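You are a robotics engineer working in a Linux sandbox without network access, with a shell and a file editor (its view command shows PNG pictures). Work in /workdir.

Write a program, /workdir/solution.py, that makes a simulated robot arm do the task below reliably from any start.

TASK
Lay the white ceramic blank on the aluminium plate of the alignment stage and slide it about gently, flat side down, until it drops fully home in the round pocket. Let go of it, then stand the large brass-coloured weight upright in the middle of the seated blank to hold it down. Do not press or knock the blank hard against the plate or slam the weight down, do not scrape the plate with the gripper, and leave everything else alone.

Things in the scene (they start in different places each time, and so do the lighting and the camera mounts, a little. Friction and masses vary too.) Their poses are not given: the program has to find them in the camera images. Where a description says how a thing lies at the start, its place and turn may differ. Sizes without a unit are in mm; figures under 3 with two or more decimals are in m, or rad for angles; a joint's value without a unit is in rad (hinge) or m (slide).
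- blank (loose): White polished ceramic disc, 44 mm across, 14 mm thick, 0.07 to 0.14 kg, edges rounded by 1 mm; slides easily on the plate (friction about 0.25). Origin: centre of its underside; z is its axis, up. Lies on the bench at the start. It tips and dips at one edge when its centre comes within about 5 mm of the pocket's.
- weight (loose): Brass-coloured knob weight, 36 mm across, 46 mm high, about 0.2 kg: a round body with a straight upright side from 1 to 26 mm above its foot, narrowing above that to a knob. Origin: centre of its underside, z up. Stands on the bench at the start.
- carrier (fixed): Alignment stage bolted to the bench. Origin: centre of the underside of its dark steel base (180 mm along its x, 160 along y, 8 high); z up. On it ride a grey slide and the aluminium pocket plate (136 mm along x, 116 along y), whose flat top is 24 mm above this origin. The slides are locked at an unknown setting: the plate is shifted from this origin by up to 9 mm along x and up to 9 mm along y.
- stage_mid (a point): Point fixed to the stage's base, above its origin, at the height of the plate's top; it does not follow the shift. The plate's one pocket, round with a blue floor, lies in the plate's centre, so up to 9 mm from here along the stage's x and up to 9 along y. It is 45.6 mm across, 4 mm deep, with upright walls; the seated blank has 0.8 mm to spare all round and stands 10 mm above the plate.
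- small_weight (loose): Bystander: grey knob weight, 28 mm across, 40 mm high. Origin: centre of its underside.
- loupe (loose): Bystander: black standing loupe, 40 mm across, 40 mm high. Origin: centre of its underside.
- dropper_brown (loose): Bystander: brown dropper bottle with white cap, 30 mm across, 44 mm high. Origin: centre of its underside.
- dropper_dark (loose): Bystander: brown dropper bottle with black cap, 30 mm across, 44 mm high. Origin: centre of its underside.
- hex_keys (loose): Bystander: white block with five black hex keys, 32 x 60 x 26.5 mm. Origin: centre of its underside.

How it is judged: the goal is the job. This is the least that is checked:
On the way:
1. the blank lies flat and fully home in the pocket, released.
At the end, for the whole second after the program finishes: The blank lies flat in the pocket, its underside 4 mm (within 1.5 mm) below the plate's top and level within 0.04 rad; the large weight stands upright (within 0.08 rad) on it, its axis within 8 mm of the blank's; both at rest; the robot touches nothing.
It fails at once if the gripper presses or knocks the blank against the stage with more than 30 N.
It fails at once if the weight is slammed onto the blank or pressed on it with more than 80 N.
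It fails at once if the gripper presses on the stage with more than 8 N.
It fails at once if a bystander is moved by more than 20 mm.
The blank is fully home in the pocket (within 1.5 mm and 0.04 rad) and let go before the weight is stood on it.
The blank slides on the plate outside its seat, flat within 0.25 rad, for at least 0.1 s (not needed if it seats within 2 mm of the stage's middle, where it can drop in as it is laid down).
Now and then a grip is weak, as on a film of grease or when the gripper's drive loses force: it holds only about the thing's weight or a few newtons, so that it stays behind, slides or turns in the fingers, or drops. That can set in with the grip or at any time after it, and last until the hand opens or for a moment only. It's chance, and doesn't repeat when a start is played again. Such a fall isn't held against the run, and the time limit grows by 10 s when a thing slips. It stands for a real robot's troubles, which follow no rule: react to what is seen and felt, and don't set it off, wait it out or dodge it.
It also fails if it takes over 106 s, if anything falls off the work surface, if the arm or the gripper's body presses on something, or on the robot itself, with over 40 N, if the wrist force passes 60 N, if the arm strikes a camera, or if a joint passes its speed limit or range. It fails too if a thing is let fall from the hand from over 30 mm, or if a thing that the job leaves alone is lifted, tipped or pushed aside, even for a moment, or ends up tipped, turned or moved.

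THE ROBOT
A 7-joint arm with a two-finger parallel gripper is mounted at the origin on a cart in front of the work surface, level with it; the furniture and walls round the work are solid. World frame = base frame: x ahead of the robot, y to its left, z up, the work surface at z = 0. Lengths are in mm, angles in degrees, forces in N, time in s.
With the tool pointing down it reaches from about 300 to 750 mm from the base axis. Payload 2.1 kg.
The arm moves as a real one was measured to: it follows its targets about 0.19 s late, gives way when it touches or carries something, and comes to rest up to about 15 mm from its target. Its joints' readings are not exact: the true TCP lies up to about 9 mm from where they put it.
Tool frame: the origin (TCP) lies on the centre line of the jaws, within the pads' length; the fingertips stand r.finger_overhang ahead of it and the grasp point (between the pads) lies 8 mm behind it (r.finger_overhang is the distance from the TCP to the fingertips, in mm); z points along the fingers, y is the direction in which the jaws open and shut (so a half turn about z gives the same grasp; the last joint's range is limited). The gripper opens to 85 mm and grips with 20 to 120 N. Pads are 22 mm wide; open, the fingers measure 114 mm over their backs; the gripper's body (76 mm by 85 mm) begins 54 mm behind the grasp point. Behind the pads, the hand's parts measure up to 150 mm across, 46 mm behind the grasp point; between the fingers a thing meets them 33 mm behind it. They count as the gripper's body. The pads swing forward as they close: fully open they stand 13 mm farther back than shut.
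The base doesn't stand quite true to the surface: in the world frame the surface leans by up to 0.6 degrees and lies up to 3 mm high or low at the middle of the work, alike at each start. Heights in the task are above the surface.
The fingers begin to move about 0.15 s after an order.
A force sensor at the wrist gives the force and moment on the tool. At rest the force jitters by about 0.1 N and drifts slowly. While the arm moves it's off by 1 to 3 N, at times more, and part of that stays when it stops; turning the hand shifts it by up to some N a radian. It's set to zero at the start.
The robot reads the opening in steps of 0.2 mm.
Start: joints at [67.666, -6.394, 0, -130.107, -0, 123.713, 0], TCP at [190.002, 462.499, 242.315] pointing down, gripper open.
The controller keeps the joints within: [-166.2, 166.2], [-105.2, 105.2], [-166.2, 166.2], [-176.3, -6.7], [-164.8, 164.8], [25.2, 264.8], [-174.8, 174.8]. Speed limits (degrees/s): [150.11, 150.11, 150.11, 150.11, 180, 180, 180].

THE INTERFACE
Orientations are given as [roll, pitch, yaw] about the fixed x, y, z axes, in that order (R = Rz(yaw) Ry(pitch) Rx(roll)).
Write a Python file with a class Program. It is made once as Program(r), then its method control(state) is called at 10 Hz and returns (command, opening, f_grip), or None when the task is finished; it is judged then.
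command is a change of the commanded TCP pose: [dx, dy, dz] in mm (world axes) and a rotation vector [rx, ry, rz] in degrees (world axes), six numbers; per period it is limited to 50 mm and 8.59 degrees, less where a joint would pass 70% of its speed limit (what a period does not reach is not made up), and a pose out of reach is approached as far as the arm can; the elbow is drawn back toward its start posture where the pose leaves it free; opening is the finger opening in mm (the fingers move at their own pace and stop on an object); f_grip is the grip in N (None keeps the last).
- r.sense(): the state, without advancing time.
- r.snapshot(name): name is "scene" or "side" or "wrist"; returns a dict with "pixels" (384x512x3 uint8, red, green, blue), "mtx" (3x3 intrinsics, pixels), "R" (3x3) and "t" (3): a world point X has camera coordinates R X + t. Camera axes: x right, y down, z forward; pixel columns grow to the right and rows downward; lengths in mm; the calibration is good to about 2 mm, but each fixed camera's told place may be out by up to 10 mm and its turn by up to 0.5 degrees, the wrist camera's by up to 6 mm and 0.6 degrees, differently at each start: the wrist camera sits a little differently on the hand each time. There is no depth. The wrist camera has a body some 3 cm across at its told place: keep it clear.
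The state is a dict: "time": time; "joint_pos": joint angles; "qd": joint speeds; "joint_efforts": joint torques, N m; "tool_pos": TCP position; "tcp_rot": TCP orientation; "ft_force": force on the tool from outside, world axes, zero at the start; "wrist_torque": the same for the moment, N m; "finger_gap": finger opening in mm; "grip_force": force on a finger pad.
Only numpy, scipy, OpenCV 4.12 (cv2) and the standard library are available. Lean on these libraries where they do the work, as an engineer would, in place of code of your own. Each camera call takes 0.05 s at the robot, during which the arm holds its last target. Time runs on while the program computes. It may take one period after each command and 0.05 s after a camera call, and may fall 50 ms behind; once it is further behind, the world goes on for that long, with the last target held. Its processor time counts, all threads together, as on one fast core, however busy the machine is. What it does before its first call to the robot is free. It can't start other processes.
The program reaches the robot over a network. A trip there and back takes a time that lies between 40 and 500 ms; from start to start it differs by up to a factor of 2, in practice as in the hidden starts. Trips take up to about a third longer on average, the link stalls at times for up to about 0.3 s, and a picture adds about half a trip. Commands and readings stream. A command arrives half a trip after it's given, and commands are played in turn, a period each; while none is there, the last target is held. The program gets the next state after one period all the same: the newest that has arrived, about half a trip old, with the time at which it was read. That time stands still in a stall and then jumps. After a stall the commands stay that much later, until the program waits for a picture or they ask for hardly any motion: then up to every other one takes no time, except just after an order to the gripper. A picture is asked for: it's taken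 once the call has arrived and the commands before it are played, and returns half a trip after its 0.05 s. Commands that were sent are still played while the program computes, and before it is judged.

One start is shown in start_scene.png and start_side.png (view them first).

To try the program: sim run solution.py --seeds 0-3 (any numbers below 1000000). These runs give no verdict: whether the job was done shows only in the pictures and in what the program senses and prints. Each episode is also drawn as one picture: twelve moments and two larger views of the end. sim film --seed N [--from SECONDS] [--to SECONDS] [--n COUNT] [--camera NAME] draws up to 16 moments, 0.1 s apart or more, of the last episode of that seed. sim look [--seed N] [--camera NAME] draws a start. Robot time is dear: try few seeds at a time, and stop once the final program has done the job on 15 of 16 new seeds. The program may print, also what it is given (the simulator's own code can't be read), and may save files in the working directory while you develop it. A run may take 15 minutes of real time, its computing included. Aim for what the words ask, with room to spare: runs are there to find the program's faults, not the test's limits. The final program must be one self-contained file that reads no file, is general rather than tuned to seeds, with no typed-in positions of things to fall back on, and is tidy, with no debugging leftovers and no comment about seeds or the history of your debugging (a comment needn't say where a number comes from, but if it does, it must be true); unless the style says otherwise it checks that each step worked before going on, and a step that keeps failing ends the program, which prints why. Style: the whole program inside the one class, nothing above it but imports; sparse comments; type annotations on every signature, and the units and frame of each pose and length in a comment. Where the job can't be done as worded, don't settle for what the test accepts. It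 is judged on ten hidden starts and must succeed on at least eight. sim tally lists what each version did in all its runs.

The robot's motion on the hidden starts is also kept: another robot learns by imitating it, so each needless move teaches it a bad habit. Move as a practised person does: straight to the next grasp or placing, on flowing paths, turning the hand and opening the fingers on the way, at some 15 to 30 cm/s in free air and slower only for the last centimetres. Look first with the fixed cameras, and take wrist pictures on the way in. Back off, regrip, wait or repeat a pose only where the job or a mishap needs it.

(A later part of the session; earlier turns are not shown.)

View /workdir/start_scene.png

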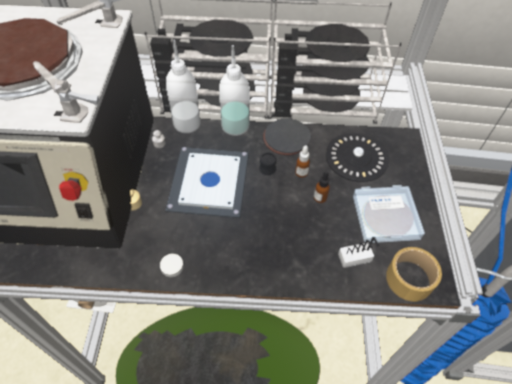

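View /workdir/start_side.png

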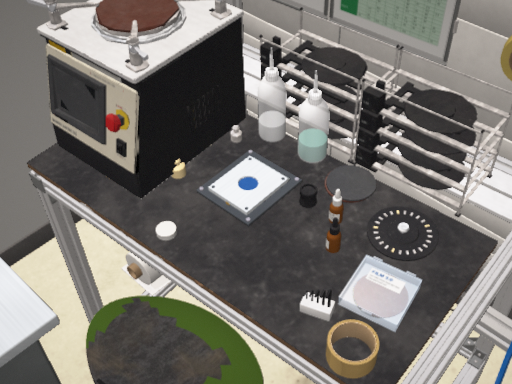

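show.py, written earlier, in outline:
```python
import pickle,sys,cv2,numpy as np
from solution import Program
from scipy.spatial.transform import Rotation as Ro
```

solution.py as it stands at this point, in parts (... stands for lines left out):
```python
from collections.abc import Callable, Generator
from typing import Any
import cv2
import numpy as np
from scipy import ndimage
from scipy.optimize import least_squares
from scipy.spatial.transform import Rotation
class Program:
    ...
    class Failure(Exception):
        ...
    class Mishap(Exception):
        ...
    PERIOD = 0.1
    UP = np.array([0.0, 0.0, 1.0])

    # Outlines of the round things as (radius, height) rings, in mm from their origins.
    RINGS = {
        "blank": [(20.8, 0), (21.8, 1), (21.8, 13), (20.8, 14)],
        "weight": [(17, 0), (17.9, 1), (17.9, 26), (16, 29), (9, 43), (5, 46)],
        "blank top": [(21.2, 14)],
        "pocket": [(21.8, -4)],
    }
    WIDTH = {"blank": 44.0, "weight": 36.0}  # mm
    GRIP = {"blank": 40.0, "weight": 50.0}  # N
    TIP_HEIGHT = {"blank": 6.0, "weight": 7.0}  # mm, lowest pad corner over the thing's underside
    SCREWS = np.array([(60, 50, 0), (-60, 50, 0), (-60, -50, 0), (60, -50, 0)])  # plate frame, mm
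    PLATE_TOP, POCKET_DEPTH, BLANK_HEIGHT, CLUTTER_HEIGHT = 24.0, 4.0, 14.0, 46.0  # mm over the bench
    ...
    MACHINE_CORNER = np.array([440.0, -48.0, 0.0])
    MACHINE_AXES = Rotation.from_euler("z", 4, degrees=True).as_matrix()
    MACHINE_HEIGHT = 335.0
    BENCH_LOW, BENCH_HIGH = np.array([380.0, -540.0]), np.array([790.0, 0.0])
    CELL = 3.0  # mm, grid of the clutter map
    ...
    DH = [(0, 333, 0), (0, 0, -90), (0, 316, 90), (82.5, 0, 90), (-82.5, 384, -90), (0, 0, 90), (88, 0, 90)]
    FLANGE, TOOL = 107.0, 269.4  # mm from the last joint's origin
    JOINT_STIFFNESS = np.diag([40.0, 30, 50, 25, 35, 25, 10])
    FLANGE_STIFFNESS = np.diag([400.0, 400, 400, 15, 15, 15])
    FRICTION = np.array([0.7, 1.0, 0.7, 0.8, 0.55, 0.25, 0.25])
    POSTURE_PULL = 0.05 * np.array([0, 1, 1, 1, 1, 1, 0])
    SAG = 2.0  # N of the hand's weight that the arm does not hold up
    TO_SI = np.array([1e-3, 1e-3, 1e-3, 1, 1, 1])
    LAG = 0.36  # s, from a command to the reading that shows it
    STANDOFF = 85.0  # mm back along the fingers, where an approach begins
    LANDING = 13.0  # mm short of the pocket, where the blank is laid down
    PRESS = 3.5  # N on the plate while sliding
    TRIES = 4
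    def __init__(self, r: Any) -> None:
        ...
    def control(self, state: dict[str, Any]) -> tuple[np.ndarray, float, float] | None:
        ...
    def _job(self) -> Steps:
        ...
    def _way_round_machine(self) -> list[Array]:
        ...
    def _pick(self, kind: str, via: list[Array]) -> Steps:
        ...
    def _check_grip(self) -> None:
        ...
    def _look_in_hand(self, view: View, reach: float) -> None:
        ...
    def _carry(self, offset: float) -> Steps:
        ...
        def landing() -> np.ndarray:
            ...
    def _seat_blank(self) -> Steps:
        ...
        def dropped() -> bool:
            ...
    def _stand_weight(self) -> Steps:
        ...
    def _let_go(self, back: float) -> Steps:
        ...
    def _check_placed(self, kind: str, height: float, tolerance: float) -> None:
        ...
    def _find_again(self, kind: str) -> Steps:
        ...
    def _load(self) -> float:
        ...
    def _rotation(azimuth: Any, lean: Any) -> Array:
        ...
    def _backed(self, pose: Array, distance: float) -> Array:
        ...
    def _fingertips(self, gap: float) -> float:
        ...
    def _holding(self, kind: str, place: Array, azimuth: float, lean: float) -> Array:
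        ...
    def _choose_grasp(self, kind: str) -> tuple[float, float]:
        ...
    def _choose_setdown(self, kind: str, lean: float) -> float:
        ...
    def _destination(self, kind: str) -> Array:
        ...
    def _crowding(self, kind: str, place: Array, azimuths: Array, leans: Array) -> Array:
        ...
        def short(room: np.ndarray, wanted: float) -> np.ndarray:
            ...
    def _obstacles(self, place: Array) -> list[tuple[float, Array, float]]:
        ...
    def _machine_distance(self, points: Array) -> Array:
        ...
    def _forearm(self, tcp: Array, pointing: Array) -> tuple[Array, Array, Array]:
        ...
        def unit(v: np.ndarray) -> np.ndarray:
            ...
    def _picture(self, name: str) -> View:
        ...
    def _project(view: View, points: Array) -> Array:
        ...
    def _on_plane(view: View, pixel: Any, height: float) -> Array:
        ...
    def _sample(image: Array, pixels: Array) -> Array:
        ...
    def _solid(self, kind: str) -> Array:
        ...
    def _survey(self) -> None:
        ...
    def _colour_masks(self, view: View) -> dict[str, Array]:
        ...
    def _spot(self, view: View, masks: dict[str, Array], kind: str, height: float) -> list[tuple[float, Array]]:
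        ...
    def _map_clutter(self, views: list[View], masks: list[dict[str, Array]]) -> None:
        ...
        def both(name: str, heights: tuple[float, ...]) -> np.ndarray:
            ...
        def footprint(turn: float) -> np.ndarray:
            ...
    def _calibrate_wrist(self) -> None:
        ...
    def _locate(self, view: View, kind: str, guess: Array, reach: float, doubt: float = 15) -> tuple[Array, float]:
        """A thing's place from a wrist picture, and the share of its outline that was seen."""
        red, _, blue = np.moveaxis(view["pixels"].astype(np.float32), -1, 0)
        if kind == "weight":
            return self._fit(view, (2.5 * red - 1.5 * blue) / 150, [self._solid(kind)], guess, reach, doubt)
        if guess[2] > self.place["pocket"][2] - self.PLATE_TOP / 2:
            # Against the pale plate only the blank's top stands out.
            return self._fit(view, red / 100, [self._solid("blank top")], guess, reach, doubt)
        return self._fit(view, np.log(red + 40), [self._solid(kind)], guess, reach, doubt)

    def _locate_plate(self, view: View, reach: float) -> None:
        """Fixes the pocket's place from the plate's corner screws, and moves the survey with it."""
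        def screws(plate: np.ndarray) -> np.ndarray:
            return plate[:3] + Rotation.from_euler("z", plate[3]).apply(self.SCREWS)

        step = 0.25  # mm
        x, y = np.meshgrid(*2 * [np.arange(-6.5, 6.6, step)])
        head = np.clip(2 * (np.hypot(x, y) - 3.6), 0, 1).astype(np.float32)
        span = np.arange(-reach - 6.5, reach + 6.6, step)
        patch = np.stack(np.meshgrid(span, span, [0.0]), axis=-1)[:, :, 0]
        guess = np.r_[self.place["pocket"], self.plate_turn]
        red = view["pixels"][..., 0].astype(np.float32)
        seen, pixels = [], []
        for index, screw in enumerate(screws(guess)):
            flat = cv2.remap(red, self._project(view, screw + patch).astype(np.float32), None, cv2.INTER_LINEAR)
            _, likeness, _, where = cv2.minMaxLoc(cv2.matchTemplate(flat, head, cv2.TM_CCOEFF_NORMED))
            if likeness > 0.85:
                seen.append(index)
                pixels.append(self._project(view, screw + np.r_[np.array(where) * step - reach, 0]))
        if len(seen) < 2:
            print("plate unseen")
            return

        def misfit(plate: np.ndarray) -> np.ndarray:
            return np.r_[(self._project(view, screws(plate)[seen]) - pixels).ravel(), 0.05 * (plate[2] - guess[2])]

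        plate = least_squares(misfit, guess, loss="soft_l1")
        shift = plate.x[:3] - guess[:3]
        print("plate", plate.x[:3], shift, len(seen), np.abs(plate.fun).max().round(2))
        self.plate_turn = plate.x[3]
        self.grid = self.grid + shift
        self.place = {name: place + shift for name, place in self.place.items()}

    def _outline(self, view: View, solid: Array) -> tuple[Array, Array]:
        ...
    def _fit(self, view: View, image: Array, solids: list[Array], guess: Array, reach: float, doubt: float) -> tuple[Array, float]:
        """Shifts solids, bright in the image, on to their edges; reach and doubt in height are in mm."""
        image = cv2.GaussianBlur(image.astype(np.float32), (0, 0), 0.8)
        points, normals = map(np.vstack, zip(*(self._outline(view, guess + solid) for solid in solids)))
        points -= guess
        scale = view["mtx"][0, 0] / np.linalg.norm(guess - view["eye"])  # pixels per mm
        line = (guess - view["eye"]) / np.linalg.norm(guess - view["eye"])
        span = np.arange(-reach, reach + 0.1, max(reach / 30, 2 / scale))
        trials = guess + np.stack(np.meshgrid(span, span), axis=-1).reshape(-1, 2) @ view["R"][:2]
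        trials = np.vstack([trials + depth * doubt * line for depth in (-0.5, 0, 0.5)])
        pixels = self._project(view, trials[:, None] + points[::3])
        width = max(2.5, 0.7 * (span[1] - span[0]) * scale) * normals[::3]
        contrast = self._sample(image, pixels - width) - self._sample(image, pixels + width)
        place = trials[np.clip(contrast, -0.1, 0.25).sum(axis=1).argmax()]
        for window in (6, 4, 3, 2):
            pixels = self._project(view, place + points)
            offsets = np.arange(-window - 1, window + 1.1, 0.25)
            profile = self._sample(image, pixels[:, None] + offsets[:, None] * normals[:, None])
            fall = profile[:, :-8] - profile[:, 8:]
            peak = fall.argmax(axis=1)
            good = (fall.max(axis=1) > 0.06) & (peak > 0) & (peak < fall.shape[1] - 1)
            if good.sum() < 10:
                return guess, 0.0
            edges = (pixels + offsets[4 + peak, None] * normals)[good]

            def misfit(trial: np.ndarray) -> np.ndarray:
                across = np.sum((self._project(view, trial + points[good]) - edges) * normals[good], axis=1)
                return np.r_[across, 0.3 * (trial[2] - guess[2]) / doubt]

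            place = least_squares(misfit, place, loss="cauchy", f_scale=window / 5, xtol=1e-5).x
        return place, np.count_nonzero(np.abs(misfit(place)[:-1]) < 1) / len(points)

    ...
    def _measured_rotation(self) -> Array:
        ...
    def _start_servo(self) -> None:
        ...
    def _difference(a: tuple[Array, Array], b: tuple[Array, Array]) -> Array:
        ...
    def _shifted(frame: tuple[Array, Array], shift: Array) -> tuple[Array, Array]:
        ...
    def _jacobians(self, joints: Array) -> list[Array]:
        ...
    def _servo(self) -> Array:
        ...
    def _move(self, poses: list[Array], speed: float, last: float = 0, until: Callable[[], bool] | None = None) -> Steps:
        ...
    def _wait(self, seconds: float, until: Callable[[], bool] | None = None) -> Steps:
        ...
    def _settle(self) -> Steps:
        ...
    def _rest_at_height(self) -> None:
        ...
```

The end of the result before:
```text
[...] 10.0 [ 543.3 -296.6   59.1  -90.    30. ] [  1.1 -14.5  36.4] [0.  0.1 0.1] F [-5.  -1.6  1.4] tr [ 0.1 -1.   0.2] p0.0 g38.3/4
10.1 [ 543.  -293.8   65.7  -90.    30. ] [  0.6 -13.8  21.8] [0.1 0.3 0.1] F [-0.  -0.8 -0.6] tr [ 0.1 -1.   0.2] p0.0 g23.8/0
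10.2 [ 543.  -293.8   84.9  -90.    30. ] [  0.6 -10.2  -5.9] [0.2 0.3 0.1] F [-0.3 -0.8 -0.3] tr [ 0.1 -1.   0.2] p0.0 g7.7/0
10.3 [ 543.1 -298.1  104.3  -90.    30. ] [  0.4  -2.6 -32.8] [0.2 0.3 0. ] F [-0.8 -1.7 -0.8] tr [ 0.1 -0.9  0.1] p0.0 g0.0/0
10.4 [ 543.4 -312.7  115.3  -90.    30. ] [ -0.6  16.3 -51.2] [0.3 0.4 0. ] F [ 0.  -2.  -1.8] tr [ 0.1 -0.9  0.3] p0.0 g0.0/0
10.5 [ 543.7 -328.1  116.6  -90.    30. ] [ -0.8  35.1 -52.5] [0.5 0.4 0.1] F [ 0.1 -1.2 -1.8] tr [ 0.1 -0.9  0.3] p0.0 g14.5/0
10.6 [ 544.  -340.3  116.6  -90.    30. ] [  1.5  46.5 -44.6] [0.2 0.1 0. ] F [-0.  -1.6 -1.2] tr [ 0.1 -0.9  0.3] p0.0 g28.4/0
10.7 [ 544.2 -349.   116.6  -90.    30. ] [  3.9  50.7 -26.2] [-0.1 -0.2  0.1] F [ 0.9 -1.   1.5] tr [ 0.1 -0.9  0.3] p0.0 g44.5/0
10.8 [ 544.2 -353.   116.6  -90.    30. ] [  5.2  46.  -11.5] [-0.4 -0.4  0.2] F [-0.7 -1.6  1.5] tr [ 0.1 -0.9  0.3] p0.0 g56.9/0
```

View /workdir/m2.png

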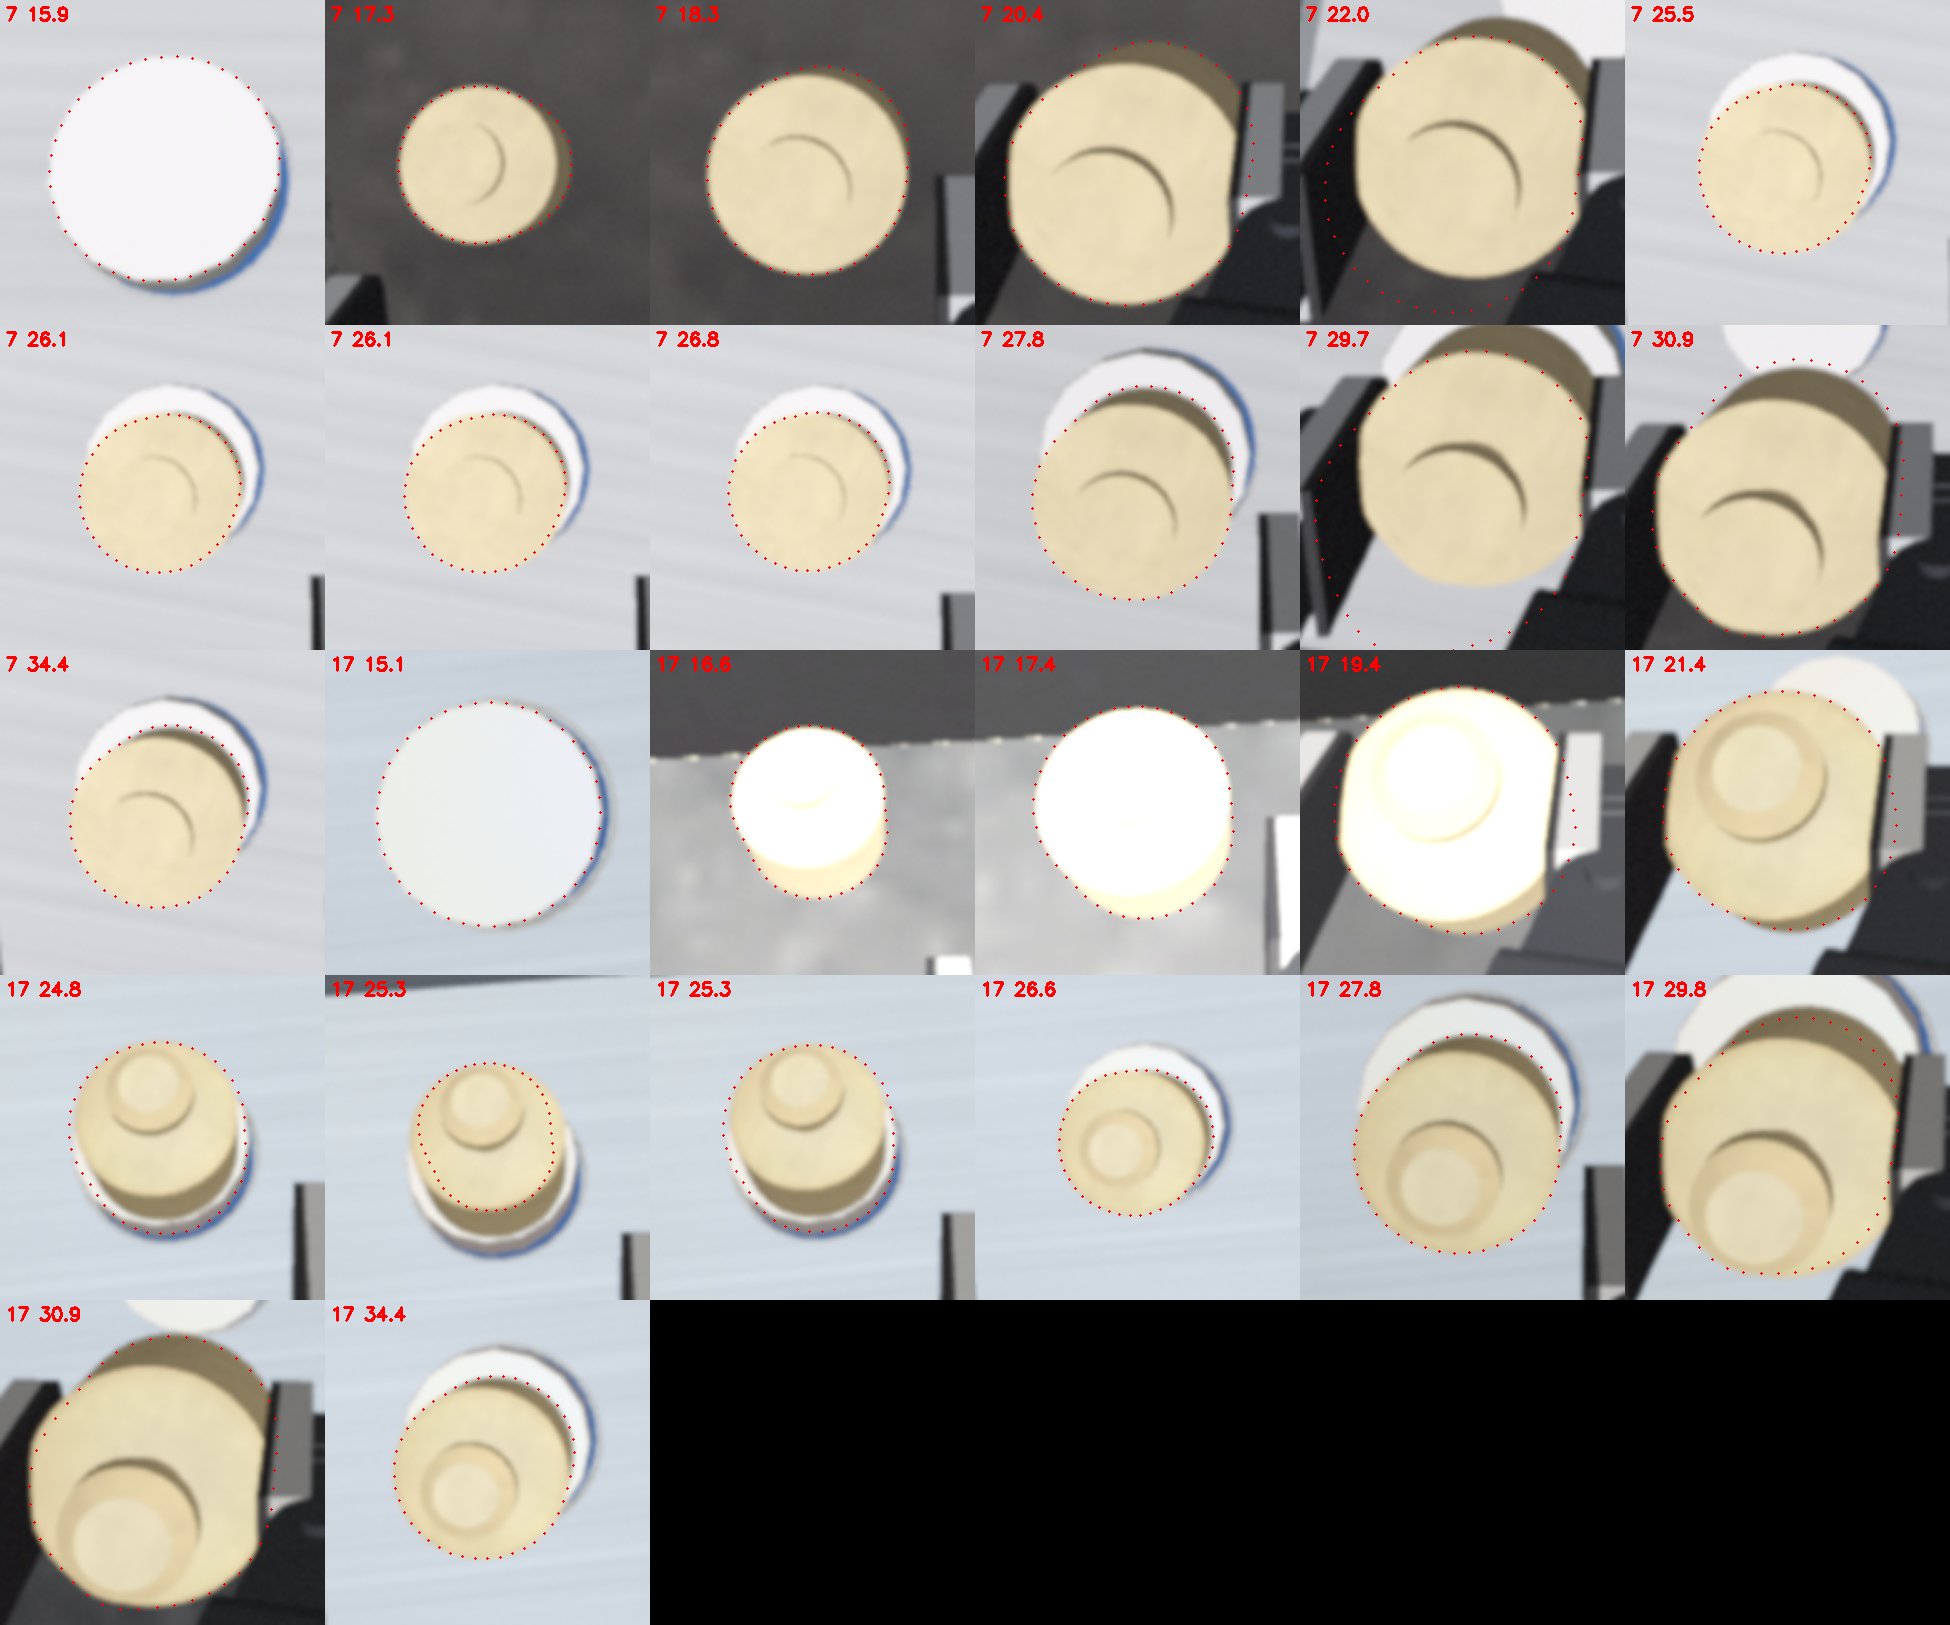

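```bash
cd /workdir; python3 - <<'E'
s=open('solution.py').read()
i=s.index('        if kind == "weight":\n            return self._fit');j=s.index("    def _locate_plate")
s=s[:i]+'''        warmth = red - blue
        if guess[2] < self.place["pocket"][2] - self.PLATE_TOP / 2:
            shape, image = kind, red / 150 + (warmth / 100 if kind == "weight" else 0)
        elif kind == "weight":
            shape, image = kind, np.clip(warmth, -15, None) / 80
        else:
            # Against the pale, bluish plate only the blank's top stands out.
            shape, image = "blank top", red / 150 + np.clip(warmth, -25, None) / 50
        return self._fit(view, image, [self._solid(shape)], guess, reach, doubt)

'''+s[j:]
s=s.replace('"blank top": [(21.2, 14)]','"blank top": [(21.6, 14)]')
s=s.replace("max(reach / 30, 2 / scale)","max(reach / 22, 2 / scale)")
open('solution.py','w').write(s)
E
cat > rp.py <<'E'
from show import *
import io,contextlib
for s in map(int,sys.argv[1].split(',')):
    L=load(s);p=Program(None);rows=[];ev=[];op=85;last=None
    for x in L:
        if x[0]=='pic': v=x[2];t=x[3]['time']
        if x[0]=='st':
            if x[4]!=0 and last[4]==0: print('   touch tcp z %.1f'%x[1]['tool_pos'][2])
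            last=x
        if x[0]=='fit' and 'hand' in v:
            so=x[1][0];kind='weight' if so[:,2].max()>20 else 'blank'
            p.place={'pocket':np.array([0,0,22.])}
            pl,su=p._locate(v,kind,x[2],*x[4]);tcp,rot=v['hand']
            print(s,'%.1f'%t,kind,'old',x[3][0],'new',pl,'%.2f'%su,'tcp-obj',tcp-pl,last[9] if last else '')
E
python3 rp.py 0,3,7,17
```

```text
0 4.6 blank old [ 432.8 -130.4    1.5] new [ 432.8 -130.2    0.3] 1.00 tcp-obj [-17.  -31.5 114.6] None
0 5.5 blank old [ 433.9 -128.9    1. ] new [ 433.8 -128.9    0.1] 1.00 tcp-obj [ -1.6 -11.7  50. ] None
0 7.5 blank old [ 434.6 -128.5    0.6] new [ 434.6 -128.5   -0.2] 0.82 tcp-obj [ 0.4  2.2 20.3] None
0 9.3 blank old [ 535.  -312.3   98.2] new [ 534.6 -312.6   95.1] 0.68 tcp-obj [ 0.3  2.5 20.7] blank
0 11.1 blank old [ 483.3 -296.1   11.2] new [ 481.8 -295.6    7.3] 0.23 tcp-obj [ 62.3 -46.4 116.7] None
0 11.1 blank old [ 578.4 -310.2   14.6] new [ 578.5 -309.9   12.3] 0.78 tcp-obj [-34.4 -32.1 111.6] None
0 12.2 blank old [ 579.2 -311.3   16.2] new [ 579.1 -311.4   15.5] 0.88 tcp-obj [ -2.7 -24.2  96.1] None
0 13.2 blank old [ 582.  -308.6   25.9] new [ 581.5 -309.5   23.1] 0.52 tcp-obj [-5.4 -5.4 45.6] None
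0 14.9 blank old [ 581.7 -309.5   20.9] new [ 581.8 -309.5   22.8] 0.47 tcp-obj [ 0.   1.1 20.4] None
0 16.1 blank old [ 561.6 -312.6  115.5] new [ 561.3 -313.7  112.8] 0.78 tcp-obj [ 0.1  0.9 19.7] blank
   touch tcp z 43.4
0 18.0 blank old [ 543.5 -291.8   20.2] new [ 546.4 -288.2   28.9] 0.36 tcp-obj [-2.4 -2.4 14.6] blank
0 21.2 blank old [ 545.8 -274.7   17.4] new [ 545.4 -275.1   17.9] 0.83 tcp-obj [ 5.9 -3.2 47.2] None
0 22.8 weight old [ 679.4 -174.7    3.3] new [ 679.5 -174.7    3.3] 1.00 tcp-obj [-38.7 -17.7  89.3] None
0 23.6 weight old [ 680.6 -173.7    1.9] new [ 680.6 -173.7    1.9] 1.00 tcp-obj [-18.6  -5.4  53.6] None
0 26.0 weight old [ 682.3 -173.     0.3] new [ 682.3 -173.     0.3] 0.73 tcp-obj [ 3.6  2.  20. ] None
0 27.8 weight old [ 526.3 -289.2   92.3] new [ 526.5 -289.4   93.4] 0.80 tcp-obj [ 4.   1.6 23.1] weight
   touch tcp z 54.7
0 31.6 weight old [ 548.  -273.3   27.9] new [ 547.9 -273.8   30.2] 0.97 tcp-obj [-15.5 -19.4  73.5] None
3 5.2 blank old [ 634.6 -118.1    2.6] new [ 634.6 -118.1    2. ] 1.00 tcp-obj [-15.5 -24.8  99. ] None
3 6.1 blank old [ 635.2 -116.1   -1.3] new [ 635.1 -116.1   -2.2] 1.00 tcp-obj [ -0.3 -13.2  52.4] None
3 8.2 blank old [ 635.4 -114.7   -2.3] new [ 635.2 -114.7   -3.3] 0.78 tcp-obj [ 0.4  0.9 21.6] None
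3 10.1 blank old [ 518.9 -332.5  100.1] new [ 518.5 -332.7   97. ] 0.72 tcp-obj [ 0.2  1.2 21.8] blank
   touch tcp z 42.8
3 12.2 blank old [ 500.7 -310.8   22.9] new [ 500.2 -311.    20.4] 0.77 tcp-obj [ 0.4  0.8 22.4] blank
3 15.2 blank old [ 501.  -297.2   18.1] new [ 500.7 -297.1   16.1] 1.00 tcp-obj [  3.2 -15.   45.3] None
3 16.9 weight old [420.3 -78.5   3.8] new [420.3 -78.5   3.8] 0.96 tcp-obj [-11.6 -30.5  84.1] None
3 17.7 weight old [420.6 -77.5   3.6] new [420.6 -77.5   3.6] 0.93 tcp-obj [-14.5 -11.3  58.1] None
3 19.6 weight old [422.2 -78.    2.8] new [422.2 -78.    2.8] 0.70 tcp-obj [ 0.4  0.6 20.2] None
3 21.5 weight old [ 460.1 -316.    94.3] new [ 460.4 -316.4   95.9] 0.76 tcp-obj [ 0.7  0.4 22. ] weight
   touch tcp z 54.4
3 25.0 weight old [ 501.5 -298.2   28.5] new [ 501.4 -298.6   29.9] 0.94 tcp-obj [-18.2 -30.7  73.5] None
7 5.5 blank old [594.2 -85.4   2.2] new [594.2 -85.3   1.9] 0.91 tcp-obj [-24.4 -32.9  88.5] None
7 6.5 blank old [594.4 -83.1  -2.2] new [594.4 -83.   -2.9] 0.76 tcp-obj [ -5.2 -20.9  57. ] None
7 8.7 blank old [595.2 -81.7  -2.6] new [594.7 -81.2  -4.4] 0.64 tcp-obj [ 0.6 -0.7 21.8] None
7 10.4 blank old [ 550.7 -257.5   88. ] new [ 550.2 -257.1   85.1] 0.76 tcp-obj [ 0.  -0.1 21.6] blank
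   touch tcp z 40.8
7 12.9 blank old [ 552.8 -234.5   22.5] new [ 552.3 -234.    19.4] 0.74 tcp-obj [ 0.  -0.2 21.2] blank
7 15.9 blank old [ 554.4 -221.3   18.2] new [ 554.1 -220.7   15.7] 0.77 tcp-obj [ -1.  -19.3  37.7] None
7 17.3 weight old [ 419.5 -170.7    3.5] new [ 419.5 -170.7    3.5] 0.89 tcp-obj [ 27.4 -28.6  91.1] None
7 18.3 weight old [ 419.8 -168.3    3.1] new [ 419.8 -168.3    3.1] 0.88 tcp-obj [-3.8 -7.  47.5] None
7 20.4 weight old [ 419.6 -167.9    2.4] new [ 419.6 -167.9    2.4] 0.70 tcp-obj [-0.1  1.3 17.6] None
7 22.0 weight old [ 541.9 -240.4  112.2] new [ 544.5 -238.1  106.8] 0.70 tcp-obj [ 0.1  1.7 18.7] weight
   touch tcp z 51.6
7 25.5 weight old [ 555.3 -226.6   25.7] new [ 556.4 -225.7   30.2] 0.88 tcp-obj [  6.9 -14.9  79.3] None
7 26.1 weight old [ 555.5 -226.9   25.9] new [ 555.5 -226.9   26. ] 0.76 tcp-obj [  6.2 -15.5  96.3] None
7 26.1 weight old [ 555.4 -226.9   25.8] new [ 556.4 -226.1   30.1] 0.96 tcp-obj [  5.2 -16.3  92.1] None
7 26.8 weight old [ 556.2 -226.    29.1] new [ 556.6 -225.9   30.7] 0.99 tcp-obj [  2.  -19.7  93.2] None
7 27.8 weight old [ 557.6 -224.1   33.6] new [ 557.  -225.1   31.1] 0.92 tcp-obj [-3.6 -5.4 51.6] None
7 29.7 weight old [ 555.1 -226.    45.1] new [ 556.8 -224.3   31.6] 0.66 tcp-obj [ 0.6  0.8 19.9] None
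7 30.9 weight old [ 567.7 -234.5  122.2] new [ 567.  -236.9  118.5] 0.63 tcp-obj [ 0.2  0.4 18.3] weight
   touch tcp z 51.5
7 34.4 weight old [ 558.1 -224.2   33.4] new [ 557.4 -225.3   30.4] 0.97 tcp-obj [  8.  -10.1  79.5] None
17 4.8 blank old [ 479.5 -171.4    3.8] new [ 479.4 -171.5    2.3] 1.00 tcp-obj [ -8.   -8.4 103.7] None
17 5.8 blank old [ 479.4 -170.3    1.8] new [ 479.3 -170.4    0.9] 1.00 tcp-obj [-0.9 -7.7 52.8] None
17 8.0 blank old [ 479.9 -170.     0.3] new [ 479.8 -170.1   -0.2] 0.67 tcp-obj [ 0.3  2.3 18.8] None
17 9.5 blank old [ 531.2 -323.4  106.6] new [ 530.9 -323.6  104.9] 0.69 tcp-obj [-0.8  1.7 16.4] blank
   touch tcp z 40.9
17 12.1 blank old [ 537.8 -327.1   25.4] new [ 537.6 -327.5   23.3] 0.76 tcp-obj [-0.5  1.6 17.4] blank
17 15.1 blank old [ 538.4 -312.3   20.6] new [ 538.1 -312.4   18.7] 0.97 tcp-obj [  3.8 -11.6  49.6] None
17 16.6 weight old [538.8 -71.7   4.4] new [538.8 -71.8   4.6] 0.99 tcp-obj [  0.6 -62.9  82.2] None
17 17.4 weight old [538.7 -69.5   4. ] new [538.7 -69.5   4. ] 0.99 tcp-obj [ -2.9 -20.3  46.8] None
17 19.4 weight old [539.2 -67.8   1.3] new [539.2 -67.8   1.3] 0.72 tcp-obj [-0.6 -1.7 23.9] None
17 21.4 weight old [ 536.2 -345.6   90.4] new [ 536.3 -345.8   91.3] 0.71 tcp-obj [-0.3 -2.1 27.6] weight
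   touch tcp z 57.6
17 24.8 weight old [ 540.2 -321.4   42.7] new [ 538.  -314.7   27.2] 0.97 tcp-obj [  1.3 -39.7  80. ] None
17 25.3 weight old [ 533.1 -298.6   -8.3] new [ 532.7 -298.7   -8.5] 0.46 tcp-obj [  6.9 -65.6 121.4] None
17 25.3 weight old [ 540.4 -323.    44.4] new [ 538.  -314.7   26.9] 0.94 tcp-obj [  1.6 -49.6  86. ] None
17 26.6 weight old [ 539.9 -317.3   31.4] new [ 538.7 -317.9   27.3] 0.93 tcp-obj [ 18.3 -19.  119.7] None
17 27.8 weight old [ 540.5 -315.3   32.7] new [ 539.9 -316.1   30.7] 0.96 tcp-obj [-4.6 -6.1 49. ] None
17 29.8 weight old [ 538.1 -320.3   23.6] new [ 540.8 -316.7   31.7] 0.64 tcp-obj [ 0.3  2.2 19.3] None
17 30.9 weight old [ 545.5 -334.4  116.3] new [ 545.6 -333.8  117.7] 0.64 tcp-obj [ 0.1  2.2 18.4] weight
   touch tcp z 51.1
17 34.4 weight old [ 539.4 -315.2   32.4] new [ 538.7 -316.1   29.8] 0.93 tcp-obj [ 8.2 -9.7 80.3] None
```

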